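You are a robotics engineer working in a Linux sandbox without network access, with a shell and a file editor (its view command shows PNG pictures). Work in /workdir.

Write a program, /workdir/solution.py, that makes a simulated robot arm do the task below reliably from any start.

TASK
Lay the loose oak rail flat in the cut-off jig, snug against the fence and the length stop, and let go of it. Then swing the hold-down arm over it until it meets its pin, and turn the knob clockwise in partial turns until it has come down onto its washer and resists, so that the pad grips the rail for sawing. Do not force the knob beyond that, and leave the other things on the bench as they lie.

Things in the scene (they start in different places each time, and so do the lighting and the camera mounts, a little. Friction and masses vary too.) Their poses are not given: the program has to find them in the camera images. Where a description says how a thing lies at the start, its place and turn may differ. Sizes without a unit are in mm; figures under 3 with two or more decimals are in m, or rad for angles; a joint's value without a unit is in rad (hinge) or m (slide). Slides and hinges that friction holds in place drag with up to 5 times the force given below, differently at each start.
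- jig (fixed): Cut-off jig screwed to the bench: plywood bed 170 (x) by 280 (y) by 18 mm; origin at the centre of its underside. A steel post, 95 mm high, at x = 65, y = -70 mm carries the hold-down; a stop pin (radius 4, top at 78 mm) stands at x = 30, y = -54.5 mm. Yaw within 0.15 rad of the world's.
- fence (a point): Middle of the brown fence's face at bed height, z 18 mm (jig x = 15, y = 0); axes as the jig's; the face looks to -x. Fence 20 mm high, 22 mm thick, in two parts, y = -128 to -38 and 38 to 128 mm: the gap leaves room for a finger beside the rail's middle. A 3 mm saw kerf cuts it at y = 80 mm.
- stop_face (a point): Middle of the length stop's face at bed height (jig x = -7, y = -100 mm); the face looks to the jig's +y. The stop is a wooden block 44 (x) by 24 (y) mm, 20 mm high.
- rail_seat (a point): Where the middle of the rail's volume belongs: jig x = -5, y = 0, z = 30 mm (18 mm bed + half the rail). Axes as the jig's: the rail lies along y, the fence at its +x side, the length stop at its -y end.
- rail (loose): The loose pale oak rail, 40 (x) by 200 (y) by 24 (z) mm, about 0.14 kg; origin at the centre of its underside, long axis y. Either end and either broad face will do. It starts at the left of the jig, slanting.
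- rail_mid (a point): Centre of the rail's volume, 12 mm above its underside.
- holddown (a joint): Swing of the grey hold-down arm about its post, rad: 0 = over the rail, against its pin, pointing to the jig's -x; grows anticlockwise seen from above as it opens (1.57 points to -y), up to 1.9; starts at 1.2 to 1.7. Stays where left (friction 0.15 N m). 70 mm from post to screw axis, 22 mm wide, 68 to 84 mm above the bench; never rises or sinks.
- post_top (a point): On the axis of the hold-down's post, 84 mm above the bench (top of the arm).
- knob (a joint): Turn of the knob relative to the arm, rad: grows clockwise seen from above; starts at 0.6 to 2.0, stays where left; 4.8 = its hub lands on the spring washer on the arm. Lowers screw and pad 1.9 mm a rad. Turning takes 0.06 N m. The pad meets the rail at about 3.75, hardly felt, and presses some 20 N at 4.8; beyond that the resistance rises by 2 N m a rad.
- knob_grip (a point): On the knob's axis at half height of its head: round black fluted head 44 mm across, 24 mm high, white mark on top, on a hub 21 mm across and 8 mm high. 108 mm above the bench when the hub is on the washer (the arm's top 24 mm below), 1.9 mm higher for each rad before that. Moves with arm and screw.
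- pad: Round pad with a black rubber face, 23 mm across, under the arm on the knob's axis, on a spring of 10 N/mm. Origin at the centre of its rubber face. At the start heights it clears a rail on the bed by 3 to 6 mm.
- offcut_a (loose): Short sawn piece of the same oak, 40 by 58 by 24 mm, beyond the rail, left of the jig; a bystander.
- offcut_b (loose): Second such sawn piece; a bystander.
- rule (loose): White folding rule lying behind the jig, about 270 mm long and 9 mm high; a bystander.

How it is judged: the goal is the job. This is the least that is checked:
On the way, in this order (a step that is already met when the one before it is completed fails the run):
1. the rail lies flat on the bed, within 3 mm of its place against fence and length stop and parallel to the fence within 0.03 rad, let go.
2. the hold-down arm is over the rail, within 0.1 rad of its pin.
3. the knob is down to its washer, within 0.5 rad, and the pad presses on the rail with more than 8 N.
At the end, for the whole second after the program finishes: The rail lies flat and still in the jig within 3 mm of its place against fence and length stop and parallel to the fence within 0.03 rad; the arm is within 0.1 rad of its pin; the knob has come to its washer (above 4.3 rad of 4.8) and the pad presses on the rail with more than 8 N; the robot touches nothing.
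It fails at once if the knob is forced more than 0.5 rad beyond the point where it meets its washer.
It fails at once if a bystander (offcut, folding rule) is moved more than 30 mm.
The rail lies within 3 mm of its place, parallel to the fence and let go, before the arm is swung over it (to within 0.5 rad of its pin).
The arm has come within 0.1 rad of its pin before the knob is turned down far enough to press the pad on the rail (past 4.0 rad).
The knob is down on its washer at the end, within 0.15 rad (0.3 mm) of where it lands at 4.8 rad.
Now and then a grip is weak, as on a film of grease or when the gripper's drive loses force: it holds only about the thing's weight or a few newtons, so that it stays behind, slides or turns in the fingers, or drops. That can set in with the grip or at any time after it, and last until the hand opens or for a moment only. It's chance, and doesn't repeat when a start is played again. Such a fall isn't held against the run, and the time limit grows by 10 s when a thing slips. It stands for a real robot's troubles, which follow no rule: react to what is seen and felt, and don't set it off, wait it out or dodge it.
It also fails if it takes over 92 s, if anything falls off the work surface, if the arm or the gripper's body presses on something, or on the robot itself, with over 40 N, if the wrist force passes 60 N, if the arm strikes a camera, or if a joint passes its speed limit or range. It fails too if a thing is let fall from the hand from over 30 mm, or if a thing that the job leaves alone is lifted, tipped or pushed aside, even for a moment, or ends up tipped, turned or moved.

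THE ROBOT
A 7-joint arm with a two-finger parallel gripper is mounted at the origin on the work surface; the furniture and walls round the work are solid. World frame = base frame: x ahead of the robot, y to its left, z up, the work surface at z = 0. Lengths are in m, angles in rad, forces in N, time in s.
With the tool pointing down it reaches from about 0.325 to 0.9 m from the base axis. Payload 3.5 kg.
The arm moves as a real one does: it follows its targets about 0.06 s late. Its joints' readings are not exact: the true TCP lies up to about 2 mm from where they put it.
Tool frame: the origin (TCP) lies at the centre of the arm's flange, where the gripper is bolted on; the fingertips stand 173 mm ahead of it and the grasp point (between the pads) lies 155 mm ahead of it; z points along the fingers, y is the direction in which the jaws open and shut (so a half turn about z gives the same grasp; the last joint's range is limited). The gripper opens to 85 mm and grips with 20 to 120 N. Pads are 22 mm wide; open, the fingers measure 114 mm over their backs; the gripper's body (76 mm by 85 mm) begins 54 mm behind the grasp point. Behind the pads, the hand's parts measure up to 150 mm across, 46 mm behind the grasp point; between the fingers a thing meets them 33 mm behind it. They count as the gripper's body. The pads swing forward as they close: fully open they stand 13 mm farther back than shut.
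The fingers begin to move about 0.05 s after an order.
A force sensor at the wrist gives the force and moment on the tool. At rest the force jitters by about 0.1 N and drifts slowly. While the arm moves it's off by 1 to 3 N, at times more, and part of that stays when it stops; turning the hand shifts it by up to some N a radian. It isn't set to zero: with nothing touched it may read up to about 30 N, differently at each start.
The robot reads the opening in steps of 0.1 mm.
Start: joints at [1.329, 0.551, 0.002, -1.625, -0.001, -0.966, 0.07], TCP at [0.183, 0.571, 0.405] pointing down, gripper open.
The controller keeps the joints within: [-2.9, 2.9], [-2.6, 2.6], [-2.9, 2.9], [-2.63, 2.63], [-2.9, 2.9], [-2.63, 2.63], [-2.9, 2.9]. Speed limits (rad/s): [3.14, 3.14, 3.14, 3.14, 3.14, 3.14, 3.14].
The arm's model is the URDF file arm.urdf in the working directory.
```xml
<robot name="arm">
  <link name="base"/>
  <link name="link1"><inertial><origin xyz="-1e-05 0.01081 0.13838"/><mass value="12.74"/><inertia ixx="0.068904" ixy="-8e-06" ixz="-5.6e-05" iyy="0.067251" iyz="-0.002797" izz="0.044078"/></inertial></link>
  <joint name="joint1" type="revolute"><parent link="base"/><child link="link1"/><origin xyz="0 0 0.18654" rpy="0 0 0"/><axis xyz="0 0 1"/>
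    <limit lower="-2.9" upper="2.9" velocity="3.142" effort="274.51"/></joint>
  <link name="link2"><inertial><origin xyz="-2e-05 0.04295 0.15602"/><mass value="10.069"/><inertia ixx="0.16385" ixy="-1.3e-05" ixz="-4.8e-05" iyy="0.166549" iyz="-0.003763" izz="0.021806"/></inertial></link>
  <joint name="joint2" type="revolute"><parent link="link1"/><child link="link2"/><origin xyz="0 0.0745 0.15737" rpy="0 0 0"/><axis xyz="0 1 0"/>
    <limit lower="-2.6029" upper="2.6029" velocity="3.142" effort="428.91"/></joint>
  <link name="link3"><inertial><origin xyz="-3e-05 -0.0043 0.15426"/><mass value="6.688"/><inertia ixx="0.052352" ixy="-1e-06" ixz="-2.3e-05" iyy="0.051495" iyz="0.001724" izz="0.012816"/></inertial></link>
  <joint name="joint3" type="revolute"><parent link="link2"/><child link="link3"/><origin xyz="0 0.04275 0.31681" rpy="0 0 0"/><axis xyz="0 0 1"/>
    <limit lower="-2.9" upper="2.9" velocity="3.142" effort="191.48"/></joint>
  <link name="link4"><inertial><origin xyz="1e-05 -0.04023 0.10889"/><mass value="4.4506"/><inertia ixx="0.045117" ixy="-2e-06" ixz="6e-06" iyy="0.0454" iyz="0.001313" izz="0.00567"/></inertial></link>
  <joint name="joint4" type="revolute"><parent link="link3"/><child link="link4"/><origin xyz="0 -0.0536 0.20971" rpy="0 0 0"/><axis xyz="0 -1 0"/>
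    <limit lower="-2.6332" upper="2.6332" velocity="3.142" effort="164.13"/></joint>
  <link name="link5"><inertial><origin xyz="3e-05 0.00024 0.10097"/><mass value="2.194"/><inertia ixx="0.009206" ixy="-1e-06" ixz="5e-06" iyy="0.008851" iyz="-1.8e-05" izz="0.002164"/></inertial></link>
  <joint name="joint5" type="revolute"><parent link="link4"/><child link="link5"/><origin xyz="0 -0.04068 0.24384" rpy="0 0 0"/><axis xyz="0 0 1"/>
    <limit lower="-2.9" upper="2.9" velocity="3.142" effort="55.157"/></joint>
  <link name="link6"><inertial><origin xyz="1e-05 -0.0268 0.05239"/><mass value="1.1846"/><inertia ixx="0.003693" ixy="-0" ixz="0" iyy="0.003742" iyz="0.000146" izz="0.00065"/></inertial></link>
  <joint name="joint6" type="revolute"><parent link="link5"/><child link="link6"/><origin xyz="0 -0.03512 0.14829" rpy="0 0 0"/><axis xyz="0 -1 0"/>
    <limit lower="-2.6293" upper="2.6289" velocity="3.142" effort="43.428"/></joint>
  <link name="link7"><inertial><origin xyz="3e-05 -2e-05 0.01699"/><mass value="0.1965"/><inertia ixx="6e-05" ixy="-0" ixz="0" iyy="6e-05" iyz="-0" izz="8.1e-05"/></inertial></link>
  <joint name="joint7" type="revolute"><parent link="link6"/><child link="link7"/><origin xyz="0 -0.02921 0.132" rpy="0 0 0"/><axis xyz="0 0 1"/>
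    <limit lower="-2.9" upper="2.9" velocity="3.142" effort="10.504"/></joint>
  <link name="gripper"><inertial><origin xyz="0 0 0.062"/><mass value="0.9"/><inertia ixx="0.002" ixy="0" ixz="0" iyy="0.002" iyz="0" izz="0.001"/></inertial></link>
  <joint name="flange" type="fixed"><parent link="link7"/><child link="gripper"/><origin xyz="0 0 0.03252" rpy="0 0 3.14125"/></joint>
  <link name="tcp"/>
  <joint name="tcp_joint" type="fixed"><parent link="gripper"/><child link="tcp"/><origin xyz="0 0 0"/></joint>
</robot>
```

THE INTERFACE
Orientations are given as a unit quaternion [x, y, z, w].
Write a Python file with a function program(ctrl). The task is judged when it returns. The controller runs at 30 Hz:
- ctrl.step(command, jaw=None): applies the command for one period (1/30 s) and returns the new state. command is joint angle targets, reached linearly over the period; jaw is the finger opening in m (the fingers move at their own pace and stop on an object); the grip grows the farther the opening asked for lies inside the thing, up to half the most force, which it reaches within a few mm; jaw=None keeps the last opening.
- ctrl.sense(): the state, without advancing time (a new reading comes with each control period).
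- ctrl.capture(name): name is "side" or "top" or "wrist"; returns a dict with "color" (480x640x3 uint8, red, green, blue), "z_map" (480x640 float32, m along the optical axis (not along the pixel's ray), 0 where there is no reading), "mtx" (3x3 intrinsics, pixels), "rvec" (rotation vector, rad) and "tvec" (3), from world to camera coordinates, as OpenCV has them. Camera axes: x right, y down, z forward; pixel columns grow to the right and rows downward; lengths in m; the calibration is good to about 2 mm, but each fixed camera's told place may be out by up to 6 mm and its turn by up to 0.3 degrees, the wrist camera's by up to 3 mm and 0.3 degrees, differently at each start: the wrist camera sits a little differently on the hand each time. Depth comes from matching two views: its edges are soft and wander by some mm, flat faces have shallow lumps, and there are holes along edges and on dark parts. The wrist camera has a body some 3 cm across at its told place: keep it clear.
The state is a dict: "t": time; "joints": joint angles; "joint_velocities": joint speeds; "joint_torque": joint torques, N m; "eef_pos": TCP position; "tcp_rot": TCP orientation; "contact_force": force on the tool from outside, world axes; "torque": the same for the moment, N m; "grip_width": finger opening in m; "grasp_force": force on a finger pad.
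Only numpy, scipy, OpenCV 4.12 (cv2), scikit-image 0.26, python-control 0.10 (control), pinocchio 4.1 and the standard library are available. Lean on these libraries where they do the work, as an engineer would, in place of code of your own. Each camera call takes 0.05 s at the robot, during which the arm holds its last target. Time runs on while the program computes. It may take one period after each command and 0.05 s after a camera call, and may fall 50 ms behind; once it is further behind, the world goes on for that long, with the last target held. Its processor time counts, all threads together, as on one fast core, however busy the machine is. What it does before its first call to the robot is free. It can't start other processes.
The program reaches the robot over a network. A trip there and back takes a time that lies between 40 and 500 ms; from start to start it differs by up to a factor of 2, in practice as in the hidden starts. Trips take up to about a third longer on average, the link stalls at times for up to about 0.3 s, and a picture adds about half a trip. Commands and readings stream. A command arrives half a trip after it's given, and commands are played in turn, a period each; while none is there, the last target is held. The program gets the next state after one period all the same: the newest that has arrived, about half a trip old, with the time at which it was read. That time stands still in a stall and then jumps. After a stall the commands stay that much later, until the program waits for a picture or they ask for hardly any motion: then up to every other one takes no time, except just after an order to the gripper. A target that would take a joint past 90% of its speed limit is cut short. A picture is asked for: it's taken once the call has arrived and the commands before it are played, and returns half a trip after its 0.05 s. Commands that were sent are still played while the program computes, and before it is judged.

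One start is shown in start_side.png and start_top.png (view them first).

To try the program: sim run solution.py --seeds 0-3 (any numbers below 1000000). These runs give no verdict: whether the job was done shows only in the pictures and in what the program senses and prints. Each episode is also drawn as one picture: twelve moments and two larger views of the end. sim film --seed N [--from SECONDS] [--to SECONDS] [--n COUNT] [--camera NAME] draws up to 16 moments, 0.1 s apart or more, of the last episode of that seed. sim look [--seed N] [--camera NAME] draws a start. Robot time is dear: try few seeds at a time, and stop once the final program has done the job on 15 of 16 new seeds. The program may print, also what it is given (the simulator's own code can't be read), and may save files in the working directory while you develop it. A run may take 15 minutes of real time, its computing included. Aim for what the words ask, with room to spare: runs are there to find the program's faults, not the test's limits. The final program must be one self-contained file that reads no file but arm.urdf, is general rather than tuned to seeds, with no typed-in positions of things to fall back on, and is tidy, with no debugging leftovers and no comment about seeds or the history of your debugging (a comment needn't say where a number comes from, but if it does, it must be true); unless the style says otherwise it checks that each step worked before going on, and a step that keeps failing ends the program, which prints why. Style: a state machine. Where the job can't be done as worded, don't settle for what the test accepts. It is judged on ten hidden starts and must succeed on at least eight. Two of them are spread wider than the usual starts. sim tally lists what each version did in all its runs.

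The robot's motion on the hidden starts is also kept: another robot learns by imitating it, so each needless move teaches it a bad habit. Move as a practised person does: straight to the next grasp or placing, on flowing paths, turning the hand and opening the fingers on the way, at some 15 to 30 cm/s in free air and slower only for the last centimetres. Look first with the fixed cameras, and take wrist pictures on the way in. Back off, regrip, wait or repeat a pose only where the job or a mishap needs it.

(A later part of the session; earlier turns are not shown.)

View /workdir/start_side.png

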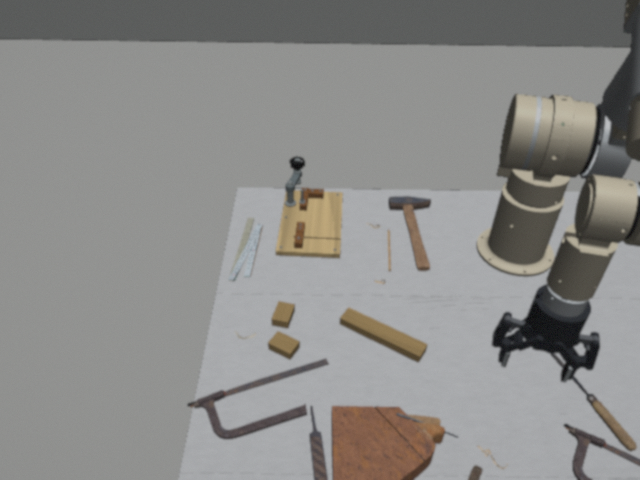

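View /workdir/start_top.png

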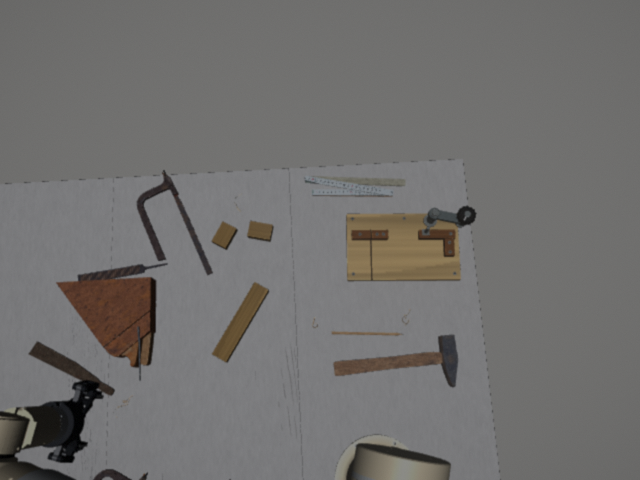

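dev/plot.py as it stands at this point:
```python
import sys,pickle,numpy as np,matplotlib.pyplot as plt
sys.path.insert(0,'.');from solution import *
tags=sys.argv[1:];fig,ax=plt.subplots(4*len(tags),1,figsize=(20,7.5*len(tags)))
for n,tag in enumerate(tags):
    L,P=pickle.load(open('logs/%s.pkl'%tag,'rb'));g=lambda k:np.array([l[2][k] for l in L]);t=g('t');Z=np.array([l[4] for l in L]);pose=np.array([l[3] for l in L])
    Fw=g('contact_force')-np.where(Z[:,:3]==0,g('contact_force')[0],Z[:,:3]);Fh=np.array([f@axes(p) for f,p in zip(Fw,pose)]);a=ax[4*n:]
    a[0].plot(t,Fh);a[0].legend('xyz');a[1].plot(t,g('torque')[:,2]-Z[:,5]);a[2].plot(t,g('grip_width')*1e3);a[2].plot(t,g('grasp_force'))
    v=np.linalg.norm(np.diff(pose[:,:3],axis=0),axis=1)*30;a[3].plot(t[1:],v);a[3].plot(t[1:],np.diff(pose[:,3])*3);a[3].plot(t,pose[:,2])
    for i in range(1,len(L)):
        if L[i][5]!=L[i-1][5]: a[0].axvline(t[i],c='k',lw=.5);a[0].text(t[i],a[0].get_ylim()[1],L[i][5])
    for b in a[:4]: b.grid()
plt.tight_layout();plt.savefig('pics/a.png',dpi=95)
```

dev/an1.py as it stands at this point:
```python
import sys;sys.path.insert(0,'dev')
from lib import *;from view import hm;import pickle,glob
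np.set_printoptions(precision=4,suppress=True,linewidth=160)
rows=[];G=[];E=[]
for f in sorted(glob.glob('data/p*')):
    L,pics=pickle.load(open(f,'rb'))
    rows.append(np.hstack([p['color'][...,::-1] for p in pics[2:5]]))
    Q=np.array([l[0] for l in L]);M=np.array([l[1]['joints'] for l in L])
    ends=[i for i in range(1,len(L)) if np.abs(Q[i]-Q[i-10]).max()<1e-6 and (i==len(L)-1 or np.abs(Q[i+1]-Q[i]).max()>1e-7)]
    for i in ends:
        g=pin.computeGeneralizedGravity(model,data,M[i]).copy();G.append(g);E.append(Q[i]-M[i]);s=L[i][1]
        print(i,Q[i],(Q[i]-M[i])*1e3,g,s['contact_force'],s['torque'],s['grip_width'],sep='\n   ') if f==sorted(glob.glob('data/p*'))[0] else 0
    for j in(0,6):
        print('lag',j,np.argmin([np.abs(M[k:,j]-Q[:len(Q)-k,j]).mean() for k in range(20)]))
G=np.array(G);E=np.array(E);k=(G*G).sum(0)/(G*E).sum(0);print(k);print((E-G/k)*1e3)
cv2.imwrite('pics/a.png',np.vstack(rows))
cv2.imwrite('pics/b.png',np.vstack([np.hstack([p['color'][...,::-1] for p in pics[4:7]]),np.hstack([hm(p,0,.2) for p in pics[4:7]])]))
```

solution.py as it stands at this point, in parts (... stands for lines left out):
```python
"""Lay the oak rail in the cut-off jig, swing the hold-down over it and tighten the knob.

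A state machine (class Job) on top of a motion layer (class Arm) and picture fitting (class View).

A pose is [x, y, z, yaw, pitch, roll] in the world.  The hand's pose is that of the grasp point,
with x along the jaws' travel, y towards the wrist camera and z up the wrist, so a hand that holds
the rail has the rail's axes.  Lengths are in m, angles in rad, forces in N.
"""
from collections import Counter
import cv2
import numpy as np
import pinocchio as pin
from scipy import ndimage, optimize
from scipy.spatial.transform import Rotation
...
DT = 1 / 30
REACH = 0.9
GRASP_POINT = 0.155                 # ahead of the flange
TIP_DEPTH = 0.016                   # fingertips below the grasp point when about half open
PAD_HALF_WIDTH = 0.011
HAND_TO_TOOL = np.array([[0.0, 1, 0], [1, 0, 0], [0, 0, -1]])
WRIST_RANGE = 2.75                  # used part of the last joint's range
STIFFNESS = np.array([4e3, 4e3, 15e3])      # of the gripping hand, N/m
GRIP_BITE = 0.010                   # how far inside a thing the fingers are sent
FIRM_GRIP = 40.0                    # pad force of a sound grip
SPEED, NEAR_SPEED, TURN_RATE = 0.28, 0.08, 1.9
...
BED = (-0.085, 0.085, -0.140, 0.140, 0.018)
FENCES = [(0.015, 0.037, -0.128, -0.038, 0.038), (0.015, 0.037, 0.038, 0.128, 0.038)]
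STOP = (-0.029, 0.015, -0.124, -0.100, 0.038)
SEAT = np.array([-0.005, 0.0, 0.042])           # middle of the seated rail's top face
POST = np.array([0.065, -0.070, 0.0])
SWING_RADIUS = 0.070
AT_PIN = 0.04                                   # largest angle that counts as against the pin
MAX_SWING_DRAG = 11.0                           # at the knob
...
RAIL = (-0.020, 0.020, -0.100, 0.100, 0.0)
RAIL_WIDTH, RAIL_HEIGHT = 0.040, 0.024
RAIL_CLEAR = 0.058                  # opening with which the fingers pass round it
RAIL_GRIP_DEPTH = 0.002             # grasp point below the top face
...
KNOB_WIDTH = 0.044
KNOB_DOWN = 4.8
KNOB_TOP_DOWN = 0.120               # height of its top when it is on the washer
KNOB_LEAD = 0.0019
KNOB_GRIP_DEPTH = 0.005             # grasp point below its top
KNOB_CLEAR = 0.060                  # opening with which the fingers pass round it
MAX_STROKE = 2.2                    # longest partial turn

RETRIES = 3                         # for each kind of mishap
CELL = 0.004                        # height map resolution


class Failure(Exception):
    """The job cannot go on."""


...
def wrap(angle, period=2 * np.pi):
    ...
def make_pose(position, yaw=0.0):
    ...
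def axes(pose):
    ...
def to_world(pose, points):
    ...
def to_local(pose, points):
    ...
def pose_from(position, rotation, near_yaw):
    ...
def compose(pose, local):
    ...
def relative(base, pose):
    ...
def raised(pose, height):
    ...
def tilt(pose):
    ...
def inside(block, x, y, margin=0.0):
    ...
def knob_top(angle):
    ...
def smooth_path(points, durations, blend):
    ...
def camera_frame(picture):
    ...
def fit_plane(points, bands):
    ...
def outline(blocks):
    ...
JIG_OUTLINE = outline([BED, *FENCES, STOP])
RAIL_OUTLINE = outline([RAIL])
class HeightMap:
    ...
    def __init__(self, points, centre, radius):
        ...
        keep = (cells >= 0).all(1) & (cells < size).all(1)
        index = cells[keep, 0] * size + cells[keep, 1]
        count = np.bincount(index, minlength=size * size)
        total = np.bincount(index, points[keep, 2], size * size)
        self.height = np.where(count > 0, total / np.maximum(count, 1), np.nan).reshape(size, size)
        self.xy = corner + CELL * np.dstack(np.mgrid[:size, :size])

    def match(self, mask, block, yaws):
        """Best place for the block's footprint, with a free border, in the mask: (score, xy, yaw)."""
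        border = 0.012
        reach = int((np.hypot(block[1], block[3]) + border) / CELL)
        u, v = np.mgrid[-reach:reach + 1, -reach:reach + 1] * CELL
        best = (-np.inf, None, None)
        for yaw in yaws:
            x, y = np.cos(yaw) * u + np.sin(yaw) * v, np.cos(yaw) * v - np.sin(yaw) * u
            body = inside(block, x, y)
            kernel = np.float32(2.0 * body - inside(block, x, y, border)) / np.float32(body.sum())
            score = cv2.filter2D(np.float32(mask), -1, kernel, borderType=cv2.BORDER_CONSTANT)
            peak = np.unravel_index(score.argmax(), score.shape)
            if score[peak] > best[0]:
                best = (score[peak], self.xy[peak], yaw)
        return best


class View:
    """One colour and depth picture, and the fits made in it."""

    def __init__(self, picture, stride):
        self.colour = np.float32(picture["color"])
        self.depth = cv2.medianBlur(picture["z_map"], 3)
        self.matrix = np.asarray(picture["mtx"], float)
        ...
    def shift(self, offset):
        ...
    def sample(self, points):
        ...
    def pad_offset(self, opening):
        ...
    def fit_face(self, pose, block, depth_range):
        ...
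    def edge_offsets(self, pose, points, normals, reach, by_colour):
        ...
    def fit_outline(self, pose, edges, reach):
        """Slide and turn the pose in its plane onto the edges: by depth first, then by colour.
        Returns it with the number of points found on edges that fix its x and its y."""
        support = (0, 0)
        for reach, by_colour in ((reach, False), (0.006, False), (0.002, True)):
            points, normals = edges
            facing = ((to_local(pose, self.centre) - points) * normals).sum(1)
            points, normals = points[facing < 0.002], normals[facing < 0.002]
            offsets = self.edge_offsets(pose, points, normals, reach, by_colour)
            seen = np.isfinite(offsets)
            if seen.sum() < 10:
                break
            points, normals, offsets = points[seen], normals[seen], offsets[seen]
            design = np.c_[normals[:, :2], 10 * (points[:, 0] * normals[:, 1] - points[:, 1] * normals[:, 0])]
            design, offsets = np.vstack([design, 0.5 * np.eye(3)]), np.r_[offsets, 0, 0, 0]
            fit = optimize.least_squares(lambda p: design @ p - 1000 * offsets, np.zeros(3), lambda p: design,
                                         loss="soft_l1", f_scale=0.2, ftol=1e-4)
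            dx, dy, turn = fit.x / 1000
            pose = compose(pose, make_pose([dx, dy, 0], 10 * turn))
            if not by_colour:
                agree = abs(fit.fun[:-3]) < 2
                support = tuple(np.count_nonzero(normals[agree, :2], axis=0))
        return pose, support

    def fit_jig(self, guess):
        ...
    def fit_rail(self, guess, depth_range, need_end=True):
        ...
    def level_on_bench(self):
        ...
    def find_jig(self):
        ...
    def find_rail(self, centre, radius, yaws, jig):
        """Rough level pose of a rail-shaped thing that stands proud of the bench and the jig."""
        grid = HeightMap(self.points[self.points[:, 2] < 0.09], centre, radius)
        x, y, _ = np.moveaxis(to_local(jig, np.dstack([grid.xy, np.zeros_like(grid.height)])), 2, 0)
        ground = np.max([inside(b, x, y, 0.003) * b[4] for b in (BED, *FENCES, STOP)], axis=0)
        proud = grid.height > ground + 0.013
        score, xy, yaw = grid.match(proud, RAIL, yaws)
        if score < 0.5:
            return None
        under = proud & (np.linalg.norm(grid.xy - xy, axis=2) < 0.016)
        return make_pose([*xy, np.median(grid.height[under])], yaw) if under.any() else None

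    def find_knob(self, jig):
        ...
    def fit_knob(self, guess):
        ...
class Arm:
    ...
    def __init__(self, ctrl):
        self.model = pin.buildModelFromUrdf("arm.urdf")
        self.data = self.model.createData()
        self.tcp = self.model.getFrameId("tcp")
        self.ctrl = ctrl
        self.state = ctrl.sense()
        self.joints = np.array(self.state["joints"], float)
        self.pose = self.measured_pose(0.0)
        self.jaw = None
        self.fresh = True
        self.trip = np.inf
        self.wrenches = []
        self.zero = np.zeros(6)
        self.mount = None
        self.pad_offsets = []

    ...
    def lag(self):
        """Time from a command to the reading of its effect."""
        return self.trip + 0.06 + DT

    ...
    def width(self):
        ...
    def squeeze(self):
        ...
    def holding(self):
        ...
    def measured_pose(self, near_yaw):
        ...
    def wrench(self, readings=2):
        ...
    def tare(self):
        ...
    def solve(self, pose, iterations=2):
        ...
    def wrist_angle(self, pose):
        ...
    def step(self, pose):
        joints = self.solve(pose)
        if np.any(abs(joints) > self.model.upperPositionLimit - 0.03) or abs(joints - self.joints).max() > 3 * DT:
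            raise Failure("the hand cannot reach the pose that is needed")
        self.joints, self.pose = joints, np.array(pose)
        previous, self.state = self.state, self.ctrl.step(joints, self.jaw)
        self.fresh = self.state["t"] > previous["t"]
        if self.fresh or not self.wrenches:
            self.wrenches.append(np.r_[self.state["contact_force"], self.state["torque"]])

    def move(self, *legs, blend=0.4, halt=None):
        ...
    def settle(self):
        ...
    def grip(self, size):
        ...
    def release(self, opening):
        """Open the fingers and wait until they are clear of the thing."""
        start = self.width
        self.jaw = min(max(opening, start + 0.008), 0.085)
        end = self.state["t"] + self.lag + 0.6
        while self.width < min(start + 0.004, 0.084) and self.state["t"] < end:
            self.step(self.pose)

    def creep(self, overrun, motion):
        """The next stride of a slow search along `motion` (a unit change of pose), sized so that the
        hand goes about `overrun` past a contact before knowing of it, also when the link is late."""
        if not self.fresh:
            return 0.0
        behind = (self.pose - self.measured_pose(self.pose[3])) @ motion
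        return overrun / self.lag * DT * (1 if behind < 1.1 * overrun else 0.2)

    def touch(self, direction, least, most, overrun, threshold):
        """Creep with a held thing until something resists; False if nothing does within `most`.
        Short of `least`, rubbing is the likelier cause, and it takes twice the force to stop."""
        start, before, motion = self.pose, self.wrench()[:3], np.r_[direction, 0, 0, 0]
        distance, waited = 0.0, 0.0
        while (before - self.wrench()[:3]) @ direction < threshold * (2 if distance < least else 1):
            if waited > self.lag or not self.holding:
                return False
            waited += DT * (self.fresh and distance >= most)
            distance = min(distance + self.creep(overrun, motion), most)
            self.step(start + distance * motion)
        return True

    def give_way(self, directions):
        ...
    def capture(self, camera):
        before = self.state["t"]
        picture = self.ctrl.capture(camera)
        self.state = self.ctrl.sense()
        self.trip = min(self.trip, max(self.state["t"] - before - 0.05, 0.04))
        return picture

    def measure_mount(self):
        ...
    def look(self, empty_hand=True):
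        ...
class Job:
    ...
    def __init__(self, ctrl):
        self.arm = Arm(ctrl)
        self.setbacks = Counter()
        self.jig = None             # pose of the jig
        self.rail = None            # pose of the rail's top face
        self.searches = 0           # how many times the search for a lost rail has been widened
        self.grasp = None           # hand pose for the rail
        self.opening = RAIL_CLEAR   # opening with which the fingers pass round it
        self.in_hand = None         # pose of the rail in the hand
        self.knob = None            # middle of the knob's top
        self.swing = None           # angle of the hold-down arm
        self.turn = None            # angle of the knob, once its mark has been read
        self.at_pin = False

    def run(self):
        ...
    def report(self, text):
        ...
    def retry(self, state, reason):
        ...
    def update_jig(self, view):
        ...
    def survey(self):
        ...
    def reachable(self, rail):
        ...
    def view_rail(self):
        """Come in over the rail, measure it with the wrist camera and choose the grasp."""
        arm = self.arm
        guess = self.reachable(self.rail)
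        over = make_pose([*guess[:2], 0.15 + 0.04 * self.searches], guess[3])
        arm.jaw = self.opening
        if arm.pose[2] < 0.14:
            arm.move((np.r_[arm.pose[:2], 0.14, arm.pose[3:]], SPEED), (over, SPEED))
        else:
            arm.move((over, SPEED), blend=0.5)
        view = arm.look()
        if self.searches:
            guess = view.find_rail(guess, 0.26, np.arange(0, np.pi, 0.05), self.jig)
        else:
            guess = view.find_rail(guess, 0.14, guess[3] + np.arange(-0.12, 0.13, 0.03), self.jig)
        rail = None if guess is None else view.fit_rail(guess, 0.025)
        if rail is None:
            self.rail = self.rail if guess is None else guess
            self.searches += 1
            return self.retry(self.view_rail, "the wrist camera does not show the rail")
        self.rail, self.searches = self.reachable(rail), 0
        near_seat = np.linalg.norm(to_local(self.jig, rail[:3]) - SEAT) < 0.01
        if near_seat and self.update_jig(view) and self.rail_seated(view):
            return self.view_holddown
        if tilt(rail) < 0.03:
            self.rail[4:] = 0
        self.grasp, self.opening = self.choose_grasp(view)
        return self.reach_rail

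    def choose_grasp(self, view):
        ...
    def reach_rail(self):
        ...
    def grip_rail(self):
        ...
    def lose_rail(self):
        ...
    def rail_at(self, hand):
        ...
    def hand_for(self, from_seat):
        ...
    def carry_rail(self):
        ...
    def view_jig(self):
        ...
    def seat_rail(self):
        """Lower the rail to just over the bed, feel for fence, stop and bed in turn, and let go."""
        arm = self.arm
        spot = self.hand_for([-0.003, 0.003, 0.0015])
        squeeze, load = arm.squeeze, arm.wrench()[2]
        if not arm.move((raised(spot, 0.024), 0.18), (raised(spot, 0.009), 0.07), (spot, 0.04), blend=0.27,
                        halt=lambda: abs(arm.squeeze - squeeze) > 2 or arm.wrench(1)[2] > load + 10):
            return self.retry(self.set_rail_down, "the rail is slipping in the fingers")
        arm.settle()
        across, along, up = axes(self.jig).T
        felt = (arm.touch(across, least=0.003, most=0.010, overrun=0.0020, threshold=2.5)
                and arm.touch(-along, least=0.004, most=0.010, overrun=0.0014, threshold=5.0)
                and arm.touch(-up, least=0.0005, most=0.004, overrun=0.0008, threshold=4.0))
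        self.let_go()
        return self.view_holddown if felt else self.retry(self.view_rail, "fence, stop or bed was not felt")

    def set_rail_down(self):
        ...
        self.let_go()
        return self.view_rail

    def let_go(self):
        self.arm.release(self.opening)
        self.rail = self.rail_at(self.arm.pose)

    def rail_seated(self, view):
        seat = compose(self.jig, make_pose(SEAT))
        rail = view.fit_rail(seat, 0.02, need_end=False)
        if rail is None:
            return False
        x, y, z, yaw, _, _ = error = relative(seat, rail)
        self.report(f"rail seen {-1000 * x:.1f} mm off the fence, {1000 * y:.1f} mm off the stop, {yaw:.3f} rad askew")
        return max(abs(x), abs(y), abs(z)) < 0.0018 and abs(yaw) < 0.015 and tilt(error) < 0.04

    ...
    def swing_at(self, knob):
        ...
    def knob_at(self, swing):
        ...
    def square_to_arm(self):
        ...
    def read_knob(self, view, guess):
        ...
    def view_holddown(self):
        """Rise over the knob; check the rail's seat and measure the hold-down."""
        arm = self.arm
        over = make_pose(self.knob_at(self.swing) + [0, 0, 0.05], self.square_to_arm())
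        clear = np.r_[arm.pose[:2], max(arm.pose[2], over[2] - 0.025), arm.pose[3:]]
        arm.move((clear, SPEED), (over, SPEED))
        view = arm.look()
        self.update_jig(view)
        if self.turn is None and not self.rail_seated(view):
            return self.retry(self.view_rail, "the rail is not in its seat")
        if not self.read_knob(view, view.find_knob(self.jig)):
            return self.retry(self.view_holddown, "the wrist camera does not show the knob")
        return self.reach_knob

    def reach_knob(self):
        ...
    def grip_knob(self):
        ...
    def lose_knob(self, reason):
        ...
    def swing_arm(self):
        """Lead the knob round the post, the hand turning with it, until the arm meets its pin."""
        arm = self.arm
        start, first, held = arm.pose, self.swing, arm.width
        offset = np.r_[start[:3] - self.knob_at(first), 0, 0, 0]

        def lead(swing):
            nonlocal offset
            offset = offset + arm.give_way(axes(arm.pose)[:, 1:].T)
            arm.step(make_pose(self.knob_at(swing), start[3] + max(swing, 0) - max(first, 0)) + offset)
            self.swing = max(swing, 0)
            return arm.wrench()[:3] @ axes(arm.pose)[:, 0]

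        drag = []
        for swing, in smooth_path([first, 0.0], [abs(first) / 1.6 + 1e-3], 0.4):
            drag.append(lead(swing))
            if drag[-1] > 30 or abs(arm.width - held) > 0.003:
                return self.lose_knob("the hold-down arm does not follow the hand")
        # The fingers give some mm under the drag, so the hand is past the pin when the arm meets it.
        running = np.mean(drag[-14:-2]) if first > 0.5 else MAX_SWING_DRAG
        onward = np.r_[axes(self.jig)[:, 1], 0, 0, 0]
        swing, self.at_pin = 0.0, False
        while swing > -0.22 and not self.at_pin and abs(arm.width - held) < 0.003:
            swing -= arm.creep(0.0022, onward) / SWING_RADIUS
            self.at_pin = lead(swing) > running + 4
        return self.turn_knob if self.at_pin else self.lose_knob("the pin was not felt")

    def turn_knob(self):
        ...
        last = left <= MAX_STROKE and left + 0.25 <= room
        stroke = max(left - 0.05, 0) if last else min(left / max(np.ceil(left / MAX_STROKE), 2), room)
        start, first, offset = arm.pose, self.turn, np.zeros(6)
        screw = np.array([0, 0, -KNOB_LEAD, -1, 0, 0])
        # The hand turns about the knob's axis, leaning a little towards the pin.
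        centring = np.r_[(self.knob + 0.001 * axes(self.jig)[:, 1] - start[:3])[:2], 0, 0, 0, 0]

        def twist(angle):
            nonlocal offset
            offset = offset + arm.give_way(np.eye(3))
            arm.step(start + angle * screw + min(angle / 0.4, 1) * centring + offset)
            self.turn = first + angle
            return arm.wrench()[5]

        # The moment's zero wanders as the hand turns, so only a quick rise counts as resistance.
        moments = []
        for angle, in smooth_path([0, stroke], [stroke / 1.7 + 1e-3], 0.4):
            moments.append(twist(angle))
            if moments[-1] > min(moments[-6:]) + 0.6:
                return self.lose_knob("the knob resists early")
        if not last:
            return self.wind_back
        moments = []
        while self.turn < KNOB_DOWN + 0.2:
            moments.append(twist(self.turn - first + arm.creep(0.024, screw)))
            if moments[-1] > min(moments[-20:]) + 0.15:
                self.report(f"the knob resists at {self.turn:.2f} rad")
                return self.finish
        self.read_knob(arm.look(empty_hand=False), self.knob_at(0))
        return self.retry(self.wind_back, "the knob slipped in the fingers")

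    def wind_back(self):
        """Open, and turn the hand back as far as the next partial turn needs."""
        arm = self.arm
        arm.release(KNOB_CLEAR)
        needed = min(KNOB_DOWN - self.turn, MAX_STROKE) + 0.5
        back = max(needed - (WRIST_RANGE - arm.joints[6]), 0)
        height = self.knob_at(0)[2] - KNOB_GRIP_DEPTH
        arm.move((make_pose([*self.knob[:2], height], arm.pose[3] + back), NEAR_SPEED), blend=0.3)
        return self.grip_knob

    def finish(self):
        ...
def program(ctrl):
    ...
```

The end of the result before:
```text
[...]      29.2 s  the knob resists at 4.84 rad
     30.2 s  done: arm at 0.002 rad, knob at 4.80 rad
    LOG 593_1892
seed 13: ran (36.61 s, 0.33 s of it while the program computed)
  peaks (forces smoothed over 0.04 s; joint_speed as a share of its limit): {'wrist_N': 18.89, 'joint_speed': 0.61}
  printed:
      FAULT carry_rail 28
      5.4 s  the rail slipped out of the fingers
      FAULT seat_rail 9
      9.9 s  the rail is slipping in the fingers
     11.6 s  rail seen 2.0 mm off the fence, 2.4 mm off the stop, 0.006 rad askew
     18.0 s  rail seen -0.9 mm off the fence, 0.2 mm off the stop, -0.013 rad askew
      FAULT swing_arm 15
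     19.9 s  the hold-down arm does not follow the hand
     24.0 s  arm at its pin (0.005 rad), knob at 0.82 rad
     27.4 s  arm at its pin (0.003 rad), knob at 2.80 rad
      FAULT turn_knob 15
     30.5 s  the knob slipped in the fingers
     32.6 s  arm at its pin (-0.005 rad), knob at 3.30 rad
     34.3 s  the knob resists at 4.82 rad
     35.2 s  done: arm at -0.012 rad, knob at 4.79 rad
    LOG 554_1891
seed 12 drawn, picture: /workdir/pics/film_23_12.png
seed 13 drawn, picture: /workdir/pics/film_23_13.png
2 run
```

```bash
cd /workdir; cat > dev/pics.py <<'E'
import pickle,numpy as np,cv2,sys
ims=[]
for tag in sys.argv[2:]:
    L,P=pickle.load(open('logs/%s.pkl'%tag,'rb'))
    for n,p,s,name in P:
        if name in sys.argv[1].split(','):
            im=cv2.resize(p['color'][...,::-1],(480,360));cv2.putText(im,'%s %s %.1f'%(tag,name,s['t']),(5,20),0,.6,(0,0,255),2);ims.append(im)
while len(ims)%4: ims.append(0*ims[0])
cv2.imwrite('pics/b.png',np.vstack([np.hstack(ims[i:i+4]) for i in range(0,len(ims),4)]))
E
python dev/pics.py view_rail,view_holddown 593_1892 554_1891;python dev/plot.py 593_1892 554_1891
```

View /workdir/pics/b.png

View /workdir/pics/a.png

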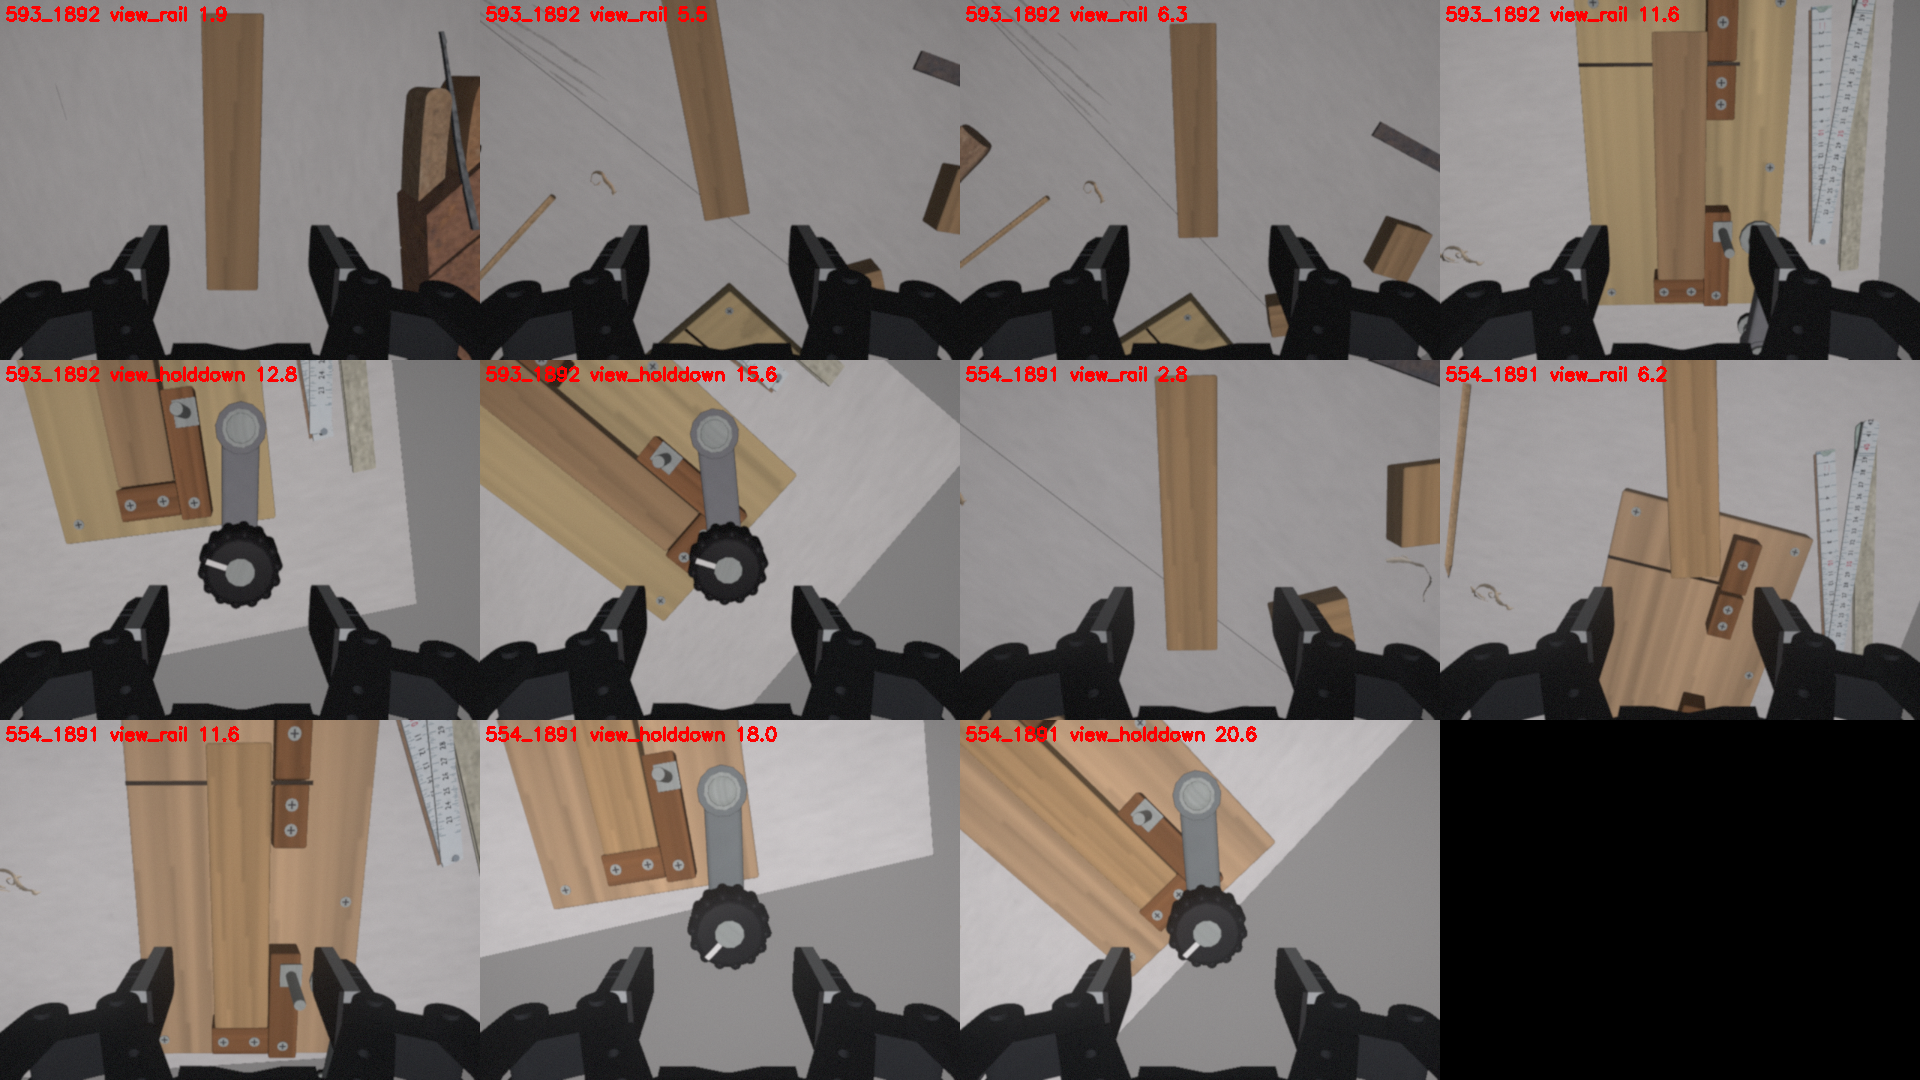

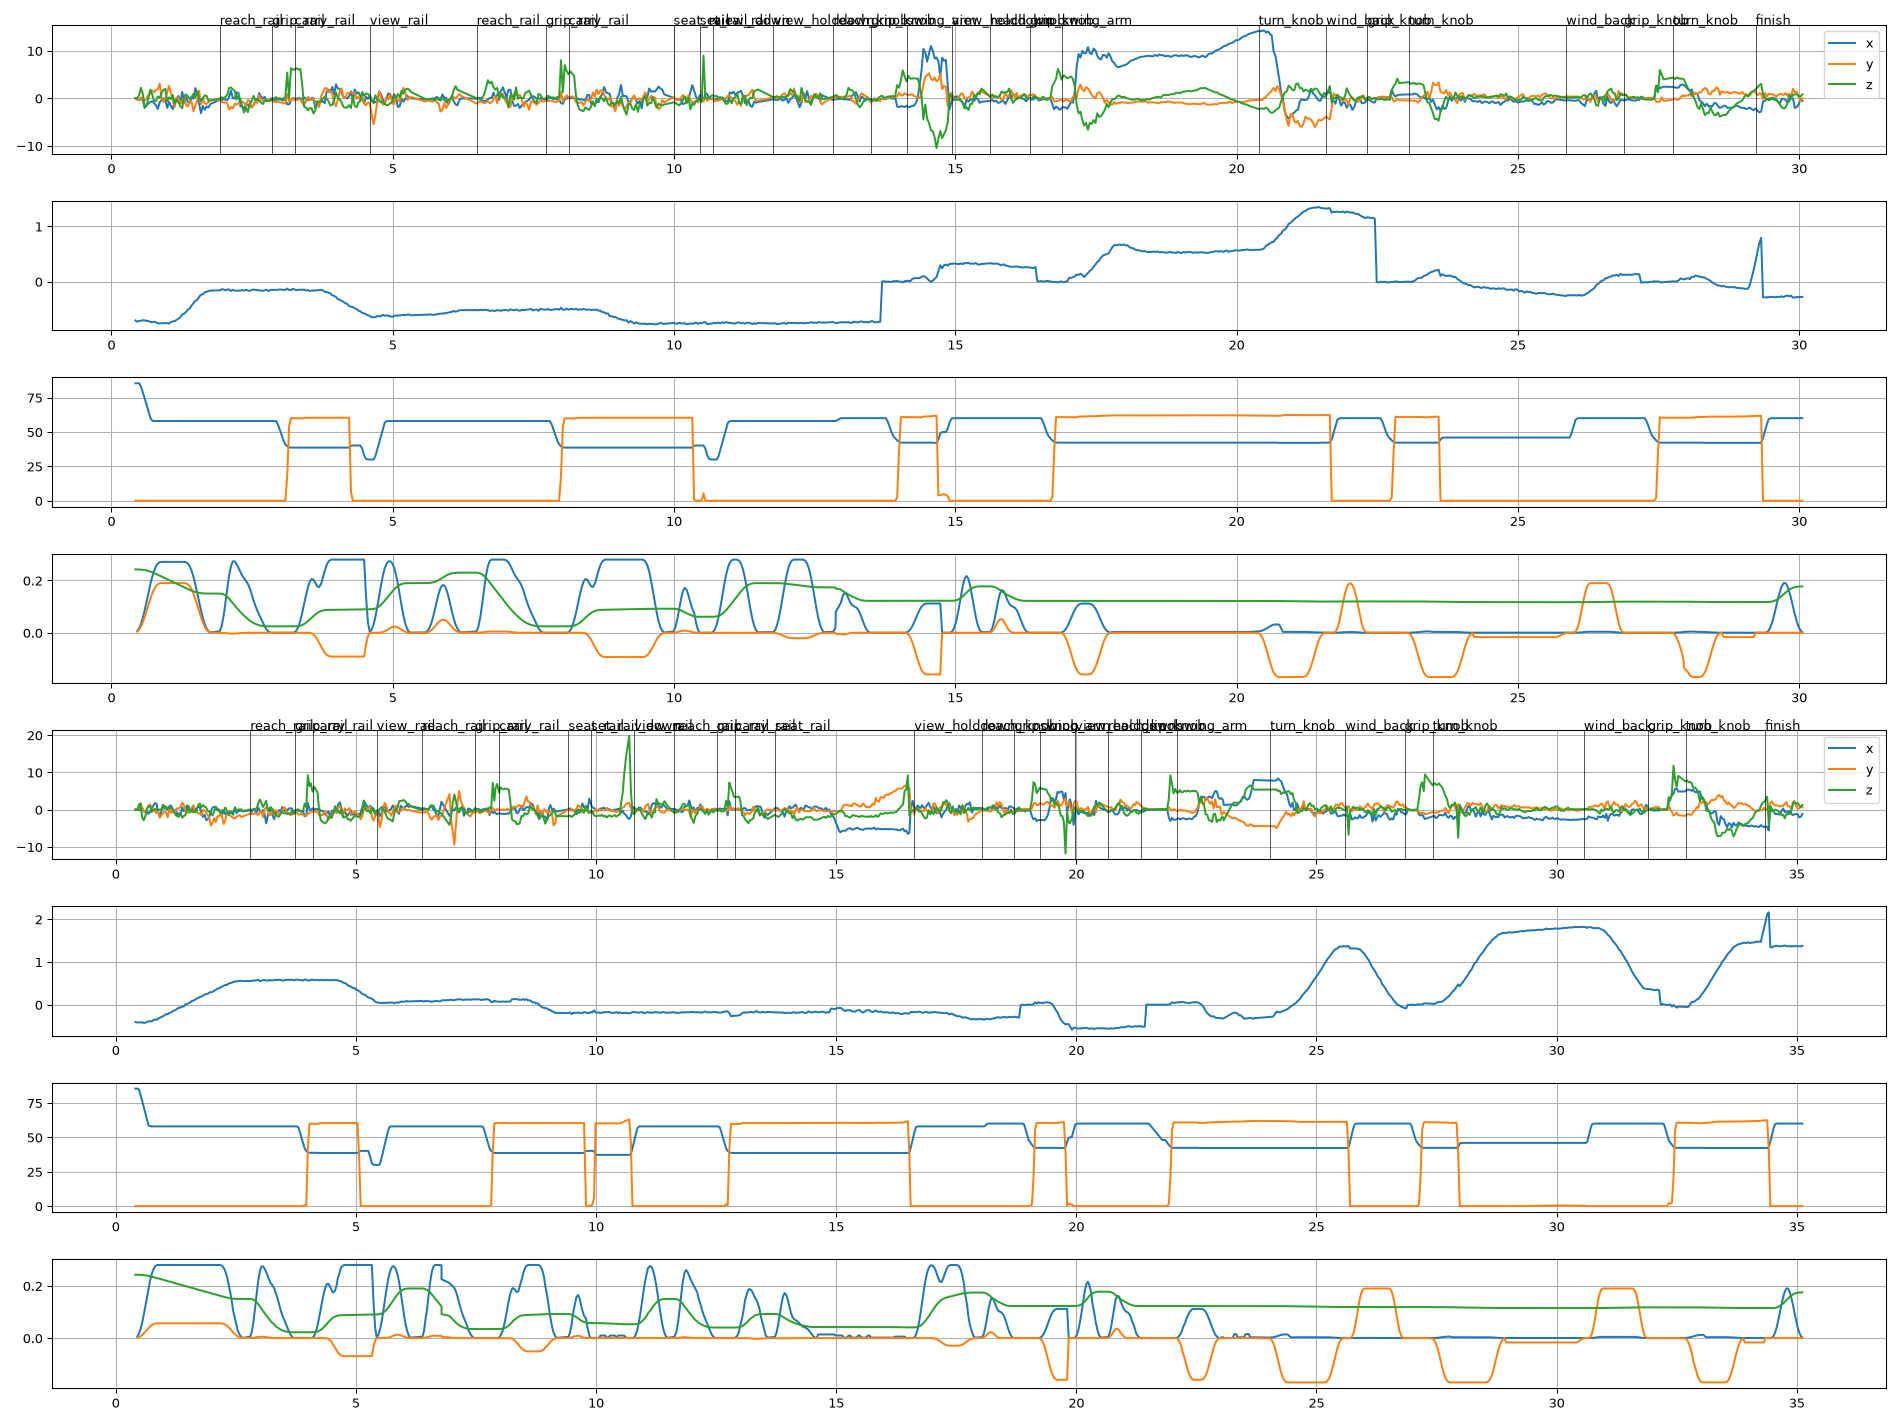

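```bash
cd /workdir; cat > dev/ed7.py <<'E'
s=open('solution.py').read()
def sub(a,b,new):
    global s
    i=s.index(a);j=s.index(b,i);s=s[:i]+new+s[j:]
def rep(a,b):
    global s
    assert a in s,a
    s=s.replace(a,b)
sub('    def creep(','    def touch(','''    def creep(self, overrun):
        """The next stride of a slow search that goes about `overrun` past a contact before knowing of it."""
        return overrun / self.lag * DT * self.fresh

''')
rep("self.creep(overrun, motion)","self.creep(overrun)")
rep("arm.creep(0.0022, onward)","arm.creep(0.0022)")
rep("        onward = np.r_[axes(self.jig)[:, 1], 0, 0, 0]\n","")
rep("overrun=0.0020","overrun=0.0018");rep("overrun=0.0008","overrun=0.0007")
rep("return self.trip + 0.06 + DT","return self.trip + self.backlog + 0.06 + DT")
rep("        self.trip = np.inf\n","        self.trip = np.inf          # round trip of the link\n        self.stall = 0.0            # how long the readings have stood still\n        self.backlog = 0.0          # how much later the commands are played since a stall\n")
rep('''        self.joints, self.pose = joints, np.array(pose)
''','''        if abs(joints - self.joints).max() < 1e-5:
            self.backlog = max(self.backlog - DT / 2, 0.0)
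        self.joints, self.pose = joints, np.array(pose)
''')
rep('''        if self.fresh or not self.wrenches:''','''        self.stall = 0.0 if self.fresh else self.stall + DT
        self.backlog = max(self.backlog, self.stall)
        if self.fresh or not self.wrenches:''')
rep('''0.05, 0.04))
''','''0.05, 0.04))
        self.backlog = 0.0
''')
sub('    def match(','class View','''    def match(self, mask, block, yaws):
        """Best place for the block's footprint, with a free border, in the mask: (score, xy, yaw).
        Each cell seen counts for or against a place; a perfect match scores 1."""
        evidence = np.float32(np.where(np.isnan(self.height), 0, np.where(mask, 1, -1)))
        border = 0.012
        reach = int((np.hypot(block[1], block[3]) + border) / CELL)
        u, v = np.mgrid[-reach:reach + 1, -reach:reach + 1] * CELL
        best = (-np.inf, None, None)
        for yaw in yaws:
            x, y = np.cos(yaw) * u + np.sin(yaw) * v, np.cos(yaw) * v - np.sin(yaw) * u
            kernel = np.float32(2.0 * inside(block, x, y) - inside(block, x, y, border))
            score = cv2.filter2D(evidence, -1, kernel / abs(kernel).sum(), borderType=cv2.BORDER_CONSTANT)
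            peak = np.unravel_index(score.argmax(), score.shape)
            if score[peak] > best[0]:
                best = (score[peak], self.xy[peak], yaw)
        return best


''')
rep("if score < 0.5:","if score < 0.4:")
rep('''            points, normals = points[facing < 0.002], normals[facing < 0.002]
''','''            # A side face turned to the camera blurs its edge in depth, and in colour too while it is narrow.
            sharp = (facing < 0.002) | (by_colour & (facing > FACING))
            points, normals = points[sharp], normals[sharp]
''')
rep("CELL = 0.004 ","FACING = 0.035\nCELL = 0.004 ")
sub("        near_seat =","        if tilt(rail) < 0.03",'''        if self.felt_home and self.update_jig(view) and self.check_seat(view):
            return self.view_holddown
        self.felt_home = False
''')
rep("        self.knob = None  ","        self.felt_home = False      # fence, stop and bed were felt\n        self.seen_home = False      # and a picture has shown the rail there\n        self.knob = None  ")
rep("        felt = (arm.touch(across, least=0.003, most=0.010, overrun=0.0018, threshold=2.5)\n                and arm.touch(-along, least=0.004, most=0.010, overrun=0.0014, threshold=5.0)\n                and arm.touch(-up,",
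    "        self.felt_home = (arm.touch(across, least=0.003, most=0.010, overrun=0.0018, threshold=2.5)\n                          and arm.touch(-along, least=0.004, most=0.010, overrun=0.0014, threshold=5.0)\n                          and arm.touch(-up,")
rep('''        return self.view_holddown if felt else self.retry(self.view_rail, "fence, stop or bed was not felt")''','''        if not self.felt_home:
            return self.retry(self.view_rail, "fence, stop or bed was not felt")
        return self.view_holddown''')
rep("def rail_seated(","def check_seat(")
rep("        return max(abs(x), abs(y), abs(z)) < 0.0018 and abs(yaw) < 0.015 and tilt(error) < 0.04","        self.seen_home = max(abs(x), abs(y), abs(z)) < 0.0018 and abs(yaw) < 0.015 and tilt(error) < 0.04\n        return self.seen_home")
rep("if self.turn is None and not self.rail_seated(view):","if not (self.seen_home or self.check_seat(view)):")
rep('"the rail is not in its seat"','"the rail is not seen in its seat"')
sub("        def twist(angle):","    def wind_back(",'''        def twist(angle):
            nonlocal offset
            offset = offset + arm.give_way(np.eye(3))
            arm.step(start + angle * screw + min(angle / 0.4, 1) * centring + offset)
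            self.turn = first + angle
            return arm.state["joints"][6], arm.wrench()[5]

        # The moment's zero wanders as the hand turns, so only a steeper rise counts as resistance.
        readings = []
        for angle, in smooth_path([0, stroke], [stroke / 1.7 + 1e-3], 0.4):
            readings.append(twist(angle))
            turned, rise = np.subtract(readings[-1], readings[-5:][0])
            if rise > 0.5 + 1.2 * abs(turned):
                return self.lose_knob("the knob resists early")
        if not last:
            return self.wind_back
        recent = np.array([reading for reading in readings if reading[0] > readings[-1][0] - 0.5])
        wander = max(np.polyfit(*recent.T, 1)[0], 0) if stroke > 0.7 else 0.0
        moments = []
        while self.turn < KNOB_DOWN + 0.2:
            wrist, moment = twist(self.turn - first + arm.creep(0.026))
            moments.append(moment - wander * wrist)
            if moments[-1] > min(moments[-20:]) + 0.15:
                self.report(f"the knob resists at {self.turn:.2f} rad")
                return self.finish
        self.read_knob(arm.look(empty_hand=False), self.knob_at(0))
        return self.retry(self.wind_back, "the knob slipped in the fingers")

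''')
open('solution.py','w').write(s)
E
python dev/ed7.py
cat > dev/off4.py <<'E'
import sys;sys.path.insert(0,'.')
from solution import *;import pickle,glob,time,solution
np.set_printoptions(precision=1,suppress=True,linewidth=160)
class C:
    def sense(s):return s.s
    def capture(s,n):return s.p
om=HeightMap.match
def m(s,*a):
    r=om(s,*a);print('(%.2f)'%r[0],end='');return r
HeightMap.match=m
for f in sorted(glob.glob('logs/*')+glob.glob('old/*')):
  L,P=pickle.load(open(f,'rb'))
  for solution.FACING in (9,.035):
    c=C();c.p,c.s=P[0][1:3];j=Job(c);a=j.arm;a.measure_mount();c.p,c.s=P[1][1:3];j.survey();print(f,solution.FACING);j.report=lambda t:None
    for n,p,s,name in P[2:]:
        c.p=p;c.s=s
        if name=='view_rail':
            v=a.look();g=v.find_rail(v.hand,.26,np.arange(0,np.pi,.05),j.jig);r=v.fit_rail(g,.025);print('  rail',None if r is None else r*1e3)
        elif name in('view_jig','view_holddown','finish'):
            v=a.look(name!='view_jig');o=j.jig;j.update_jig(v);seat=compose(j.jig,make_pose(SEAT));r=v.fit_rail(seat,.02,False) if name!='view_jig' else None
            print('   ',name,relative(o,j.jig)[:4]*1e3,None if r is None else relative(seat,r)[:4]*1e3)
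E
python dev/off4.py
```

```text
(0.86)(0.91)logs/554_1891.pkl 9
(0.87)  rail [522.6 224.2  24.3 713.4   1.2   1.5]
(0.70)  rail None
    view_jig [-9.2 -2.8  0.6 17.5] None
(0.91)  rail [ 546.1 -114.9   42.4 3076.3   -1.5   -1.2]
    view_jig [-0.1 -0.   0.  -0.8] None
    view_holddown [ 1.2  0.  -0.5  0.6] [  0.9   0.2  -0.  -13.1]
    view_holddown [-0.1 -0.8 -0.2 -0.2] [ 0.7  0.3  0.1 -1.7]
    finish [-3.   0.7  0.3  1.4] None
(0.86)(0.91)logs/554_1891.pkl 0.035
(0.87)  rail [522.6 224.2  24.3 713.4   1.2   1.5]
(0.70)  rail None
    view_jig [-9.2 -2.7  0.6 16.1] None
(0.91)  rail [ 546.1 -114.9   42.4 3076.3   -1.5   -1.2]
    view_jig [-0.1  0.   0.  -0.8] None
    view_holddown [ 1.1 -0.1 -0.5  2. ] [-0.1  0.2 -0.  -5.4]
    view_holddown [-0.1 -0.8 -0.2 -0.2] [ 0.2  0.3  0.1 -7.3]
    finish [-3.   0.7  0.3  1.4] None
(0.84)(0.83)logs/593_1892.pkl 9
(0.88)  rail [ 318.4  389.9   26.4 1391.3    1.8   -1.1]
(0.79)  rail None
(0.86)  rail [392.7 241.1  26.5 873.8   1.2  -2.4]
    view_jig [-1.7 -5.2  2.1 17.2] None
(0.87)  rail [ 587.7  -23.4   44.2 3045.3   -2.5    3.3]
    view_holddown [ 2.  -0.3 -0.1  5.9] [ 0.1  1.7 -0.  -0.4]
    view_holddown [-0.2  0.   0.2 -1.4] [-0.1  1.6 -0.1  2. ]
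    finish [-0.9 -0.2 -0.1  0.1] [-0.1  0.  -0.   0.1]
(0.84)(0.83)logs/593_1892.pkl 0.035
(0.88)  rail [ 318.4  389.9   26.4 1391.3    1.8   -1.1]
(0.79)  rail None
(0.86)  rail [392.7 241.1  26.5 873.8   1.2  -2.4]
    view_jig [-1.7 -5.1  2.1 14.3] None
(0.86)  rail [ 587.7  -23.4   44.2 3045.3   -2.5    3.3]
    view_holddown [ 2.  -0.4 -0.1  8.7] [-0.   1.7 -0.  -2.1]
    view_holddown [-0.2 -0.   0.2 -1.5] [-0.2  1.6 -0.1  1.4]
    finish [-0.8 -0.2 -0.1  0.2] [-0.2  0.  -0.   0.6]
(0.86)(0.88)old/498_1767.pkl 9
(0.91)  rail [416.1 334.5  23.3 792.9  -1.6  -3. ]
    view_jig [  4.5   0.1  -0.5 -22.3] None
    view_holddown [ 1.8 -0.3 -0.9  0.8] [ 0.8  0.7 -0.1  0.8]
    finish [-2.2  0.8  0.9  0.8] [-0.2 -0.   0.1 -0.8]
(0.86)(0.88)old/498_1767.pkl 0.035
(0.91)  rail [416.1 334.5  23.3 792.9  -1.6  -3. ]
    view_jig [  4.6   0.1  -0.5 -26. ] None
    view_holddown [ 1.6 -0.4 -0.9  4.8] [ 0.6  0.7 -0.1 -6.8]
    finish [-2.   0.8  0.9  0.8] [-0.3 -0.   0.1 -1.1]
(0.83)(0.86)old/521_1769.pkl 9
(0.90)  rail [ 393.4  282.6   22.2 1303.3    3.2    0.1]
    view_jig [ -5.7  -1.5  -1.8 -16. ] None
    view_holddown [ 0.5 -0.1 -0.2  2.5] [ 0.   0.4  0.  -1.2]
    finish [ 0.7 -0.6 -0.   0.3] [-0.2 -0.   0.   0.4]
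(0.83)(0.86)old/521_1769.pkl 0.035
(0.90)  rail [ 393.4  282.6   22.2 1303.3    3.2    0.1]
    view_jig [ -5.7  -1.4  -1.8 -18.1] None
    view_holddown [ 0.5 -0.2 -0.2  4.6] [-0.1  0.4  0.  -2. ]
    finish [ 0.7 -0.6 -0.   0.4] [-0.3 -0.   0.   0.3]
(0.84)(0.84)old/565_1764.pkl 9
(0.88)  rail [ 495.7  290.3   24.4 1342.6    2.6   -0.3]
    view_jig [-1.7  4.4  0.6 -2.3] None
    view_holddown [ 1.6 -0.  -0.8 -4.3] [ 0.4  0.3  0.  -4. ]
    finish [-0.9 -0.1  0.7  1.4] [ 0.5  0.   0.1 -5. ]
(0.84)(0.84)old/565_1764.pkl 0.035
(0.88)  rail [ 495.7  290.3   24.4 1342.6    2.6   -0.3]
    view_jig [-1.5  4.4  0.6 -3.9] None
    view_holddown [ 1.5 -0.1 -0.8 -2.8] [-0.1  0.3  0.  -2.5]
    finish [-0.9 -0.1  0.7  1.4] [ 0.5  0.   0.1 -5.2]
(0.86)(0.86)old/565_1768.pkl 9
(0.88)  rail [ 549.5  236.6   24.4 1180.8   -1.5    2.9]
    view_jig [-7.7 -0.3  0.5 -8. ] None
    view_holddown [ 1.5 -0.1 -0.1  0.9] [-0.2  0.   0.1  1.1]
    finish [-3.2 -0.4 -0.1  1.8] None
(0.86)(0.86)old/565_1768.pkl 0.035
(0.88)  rail [ 549.5  236.6   24.4 1180.8   -1.5    2.9]
    view_jig [-7.7 -0.3  0.5 -9.6] None
    view_holddown [ 1.4 -0.1 -0.1  2.5] [-0.3  0.   0.1  0.3]
    finish [-3.2 -0.4 -0.1  1.9] None
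```

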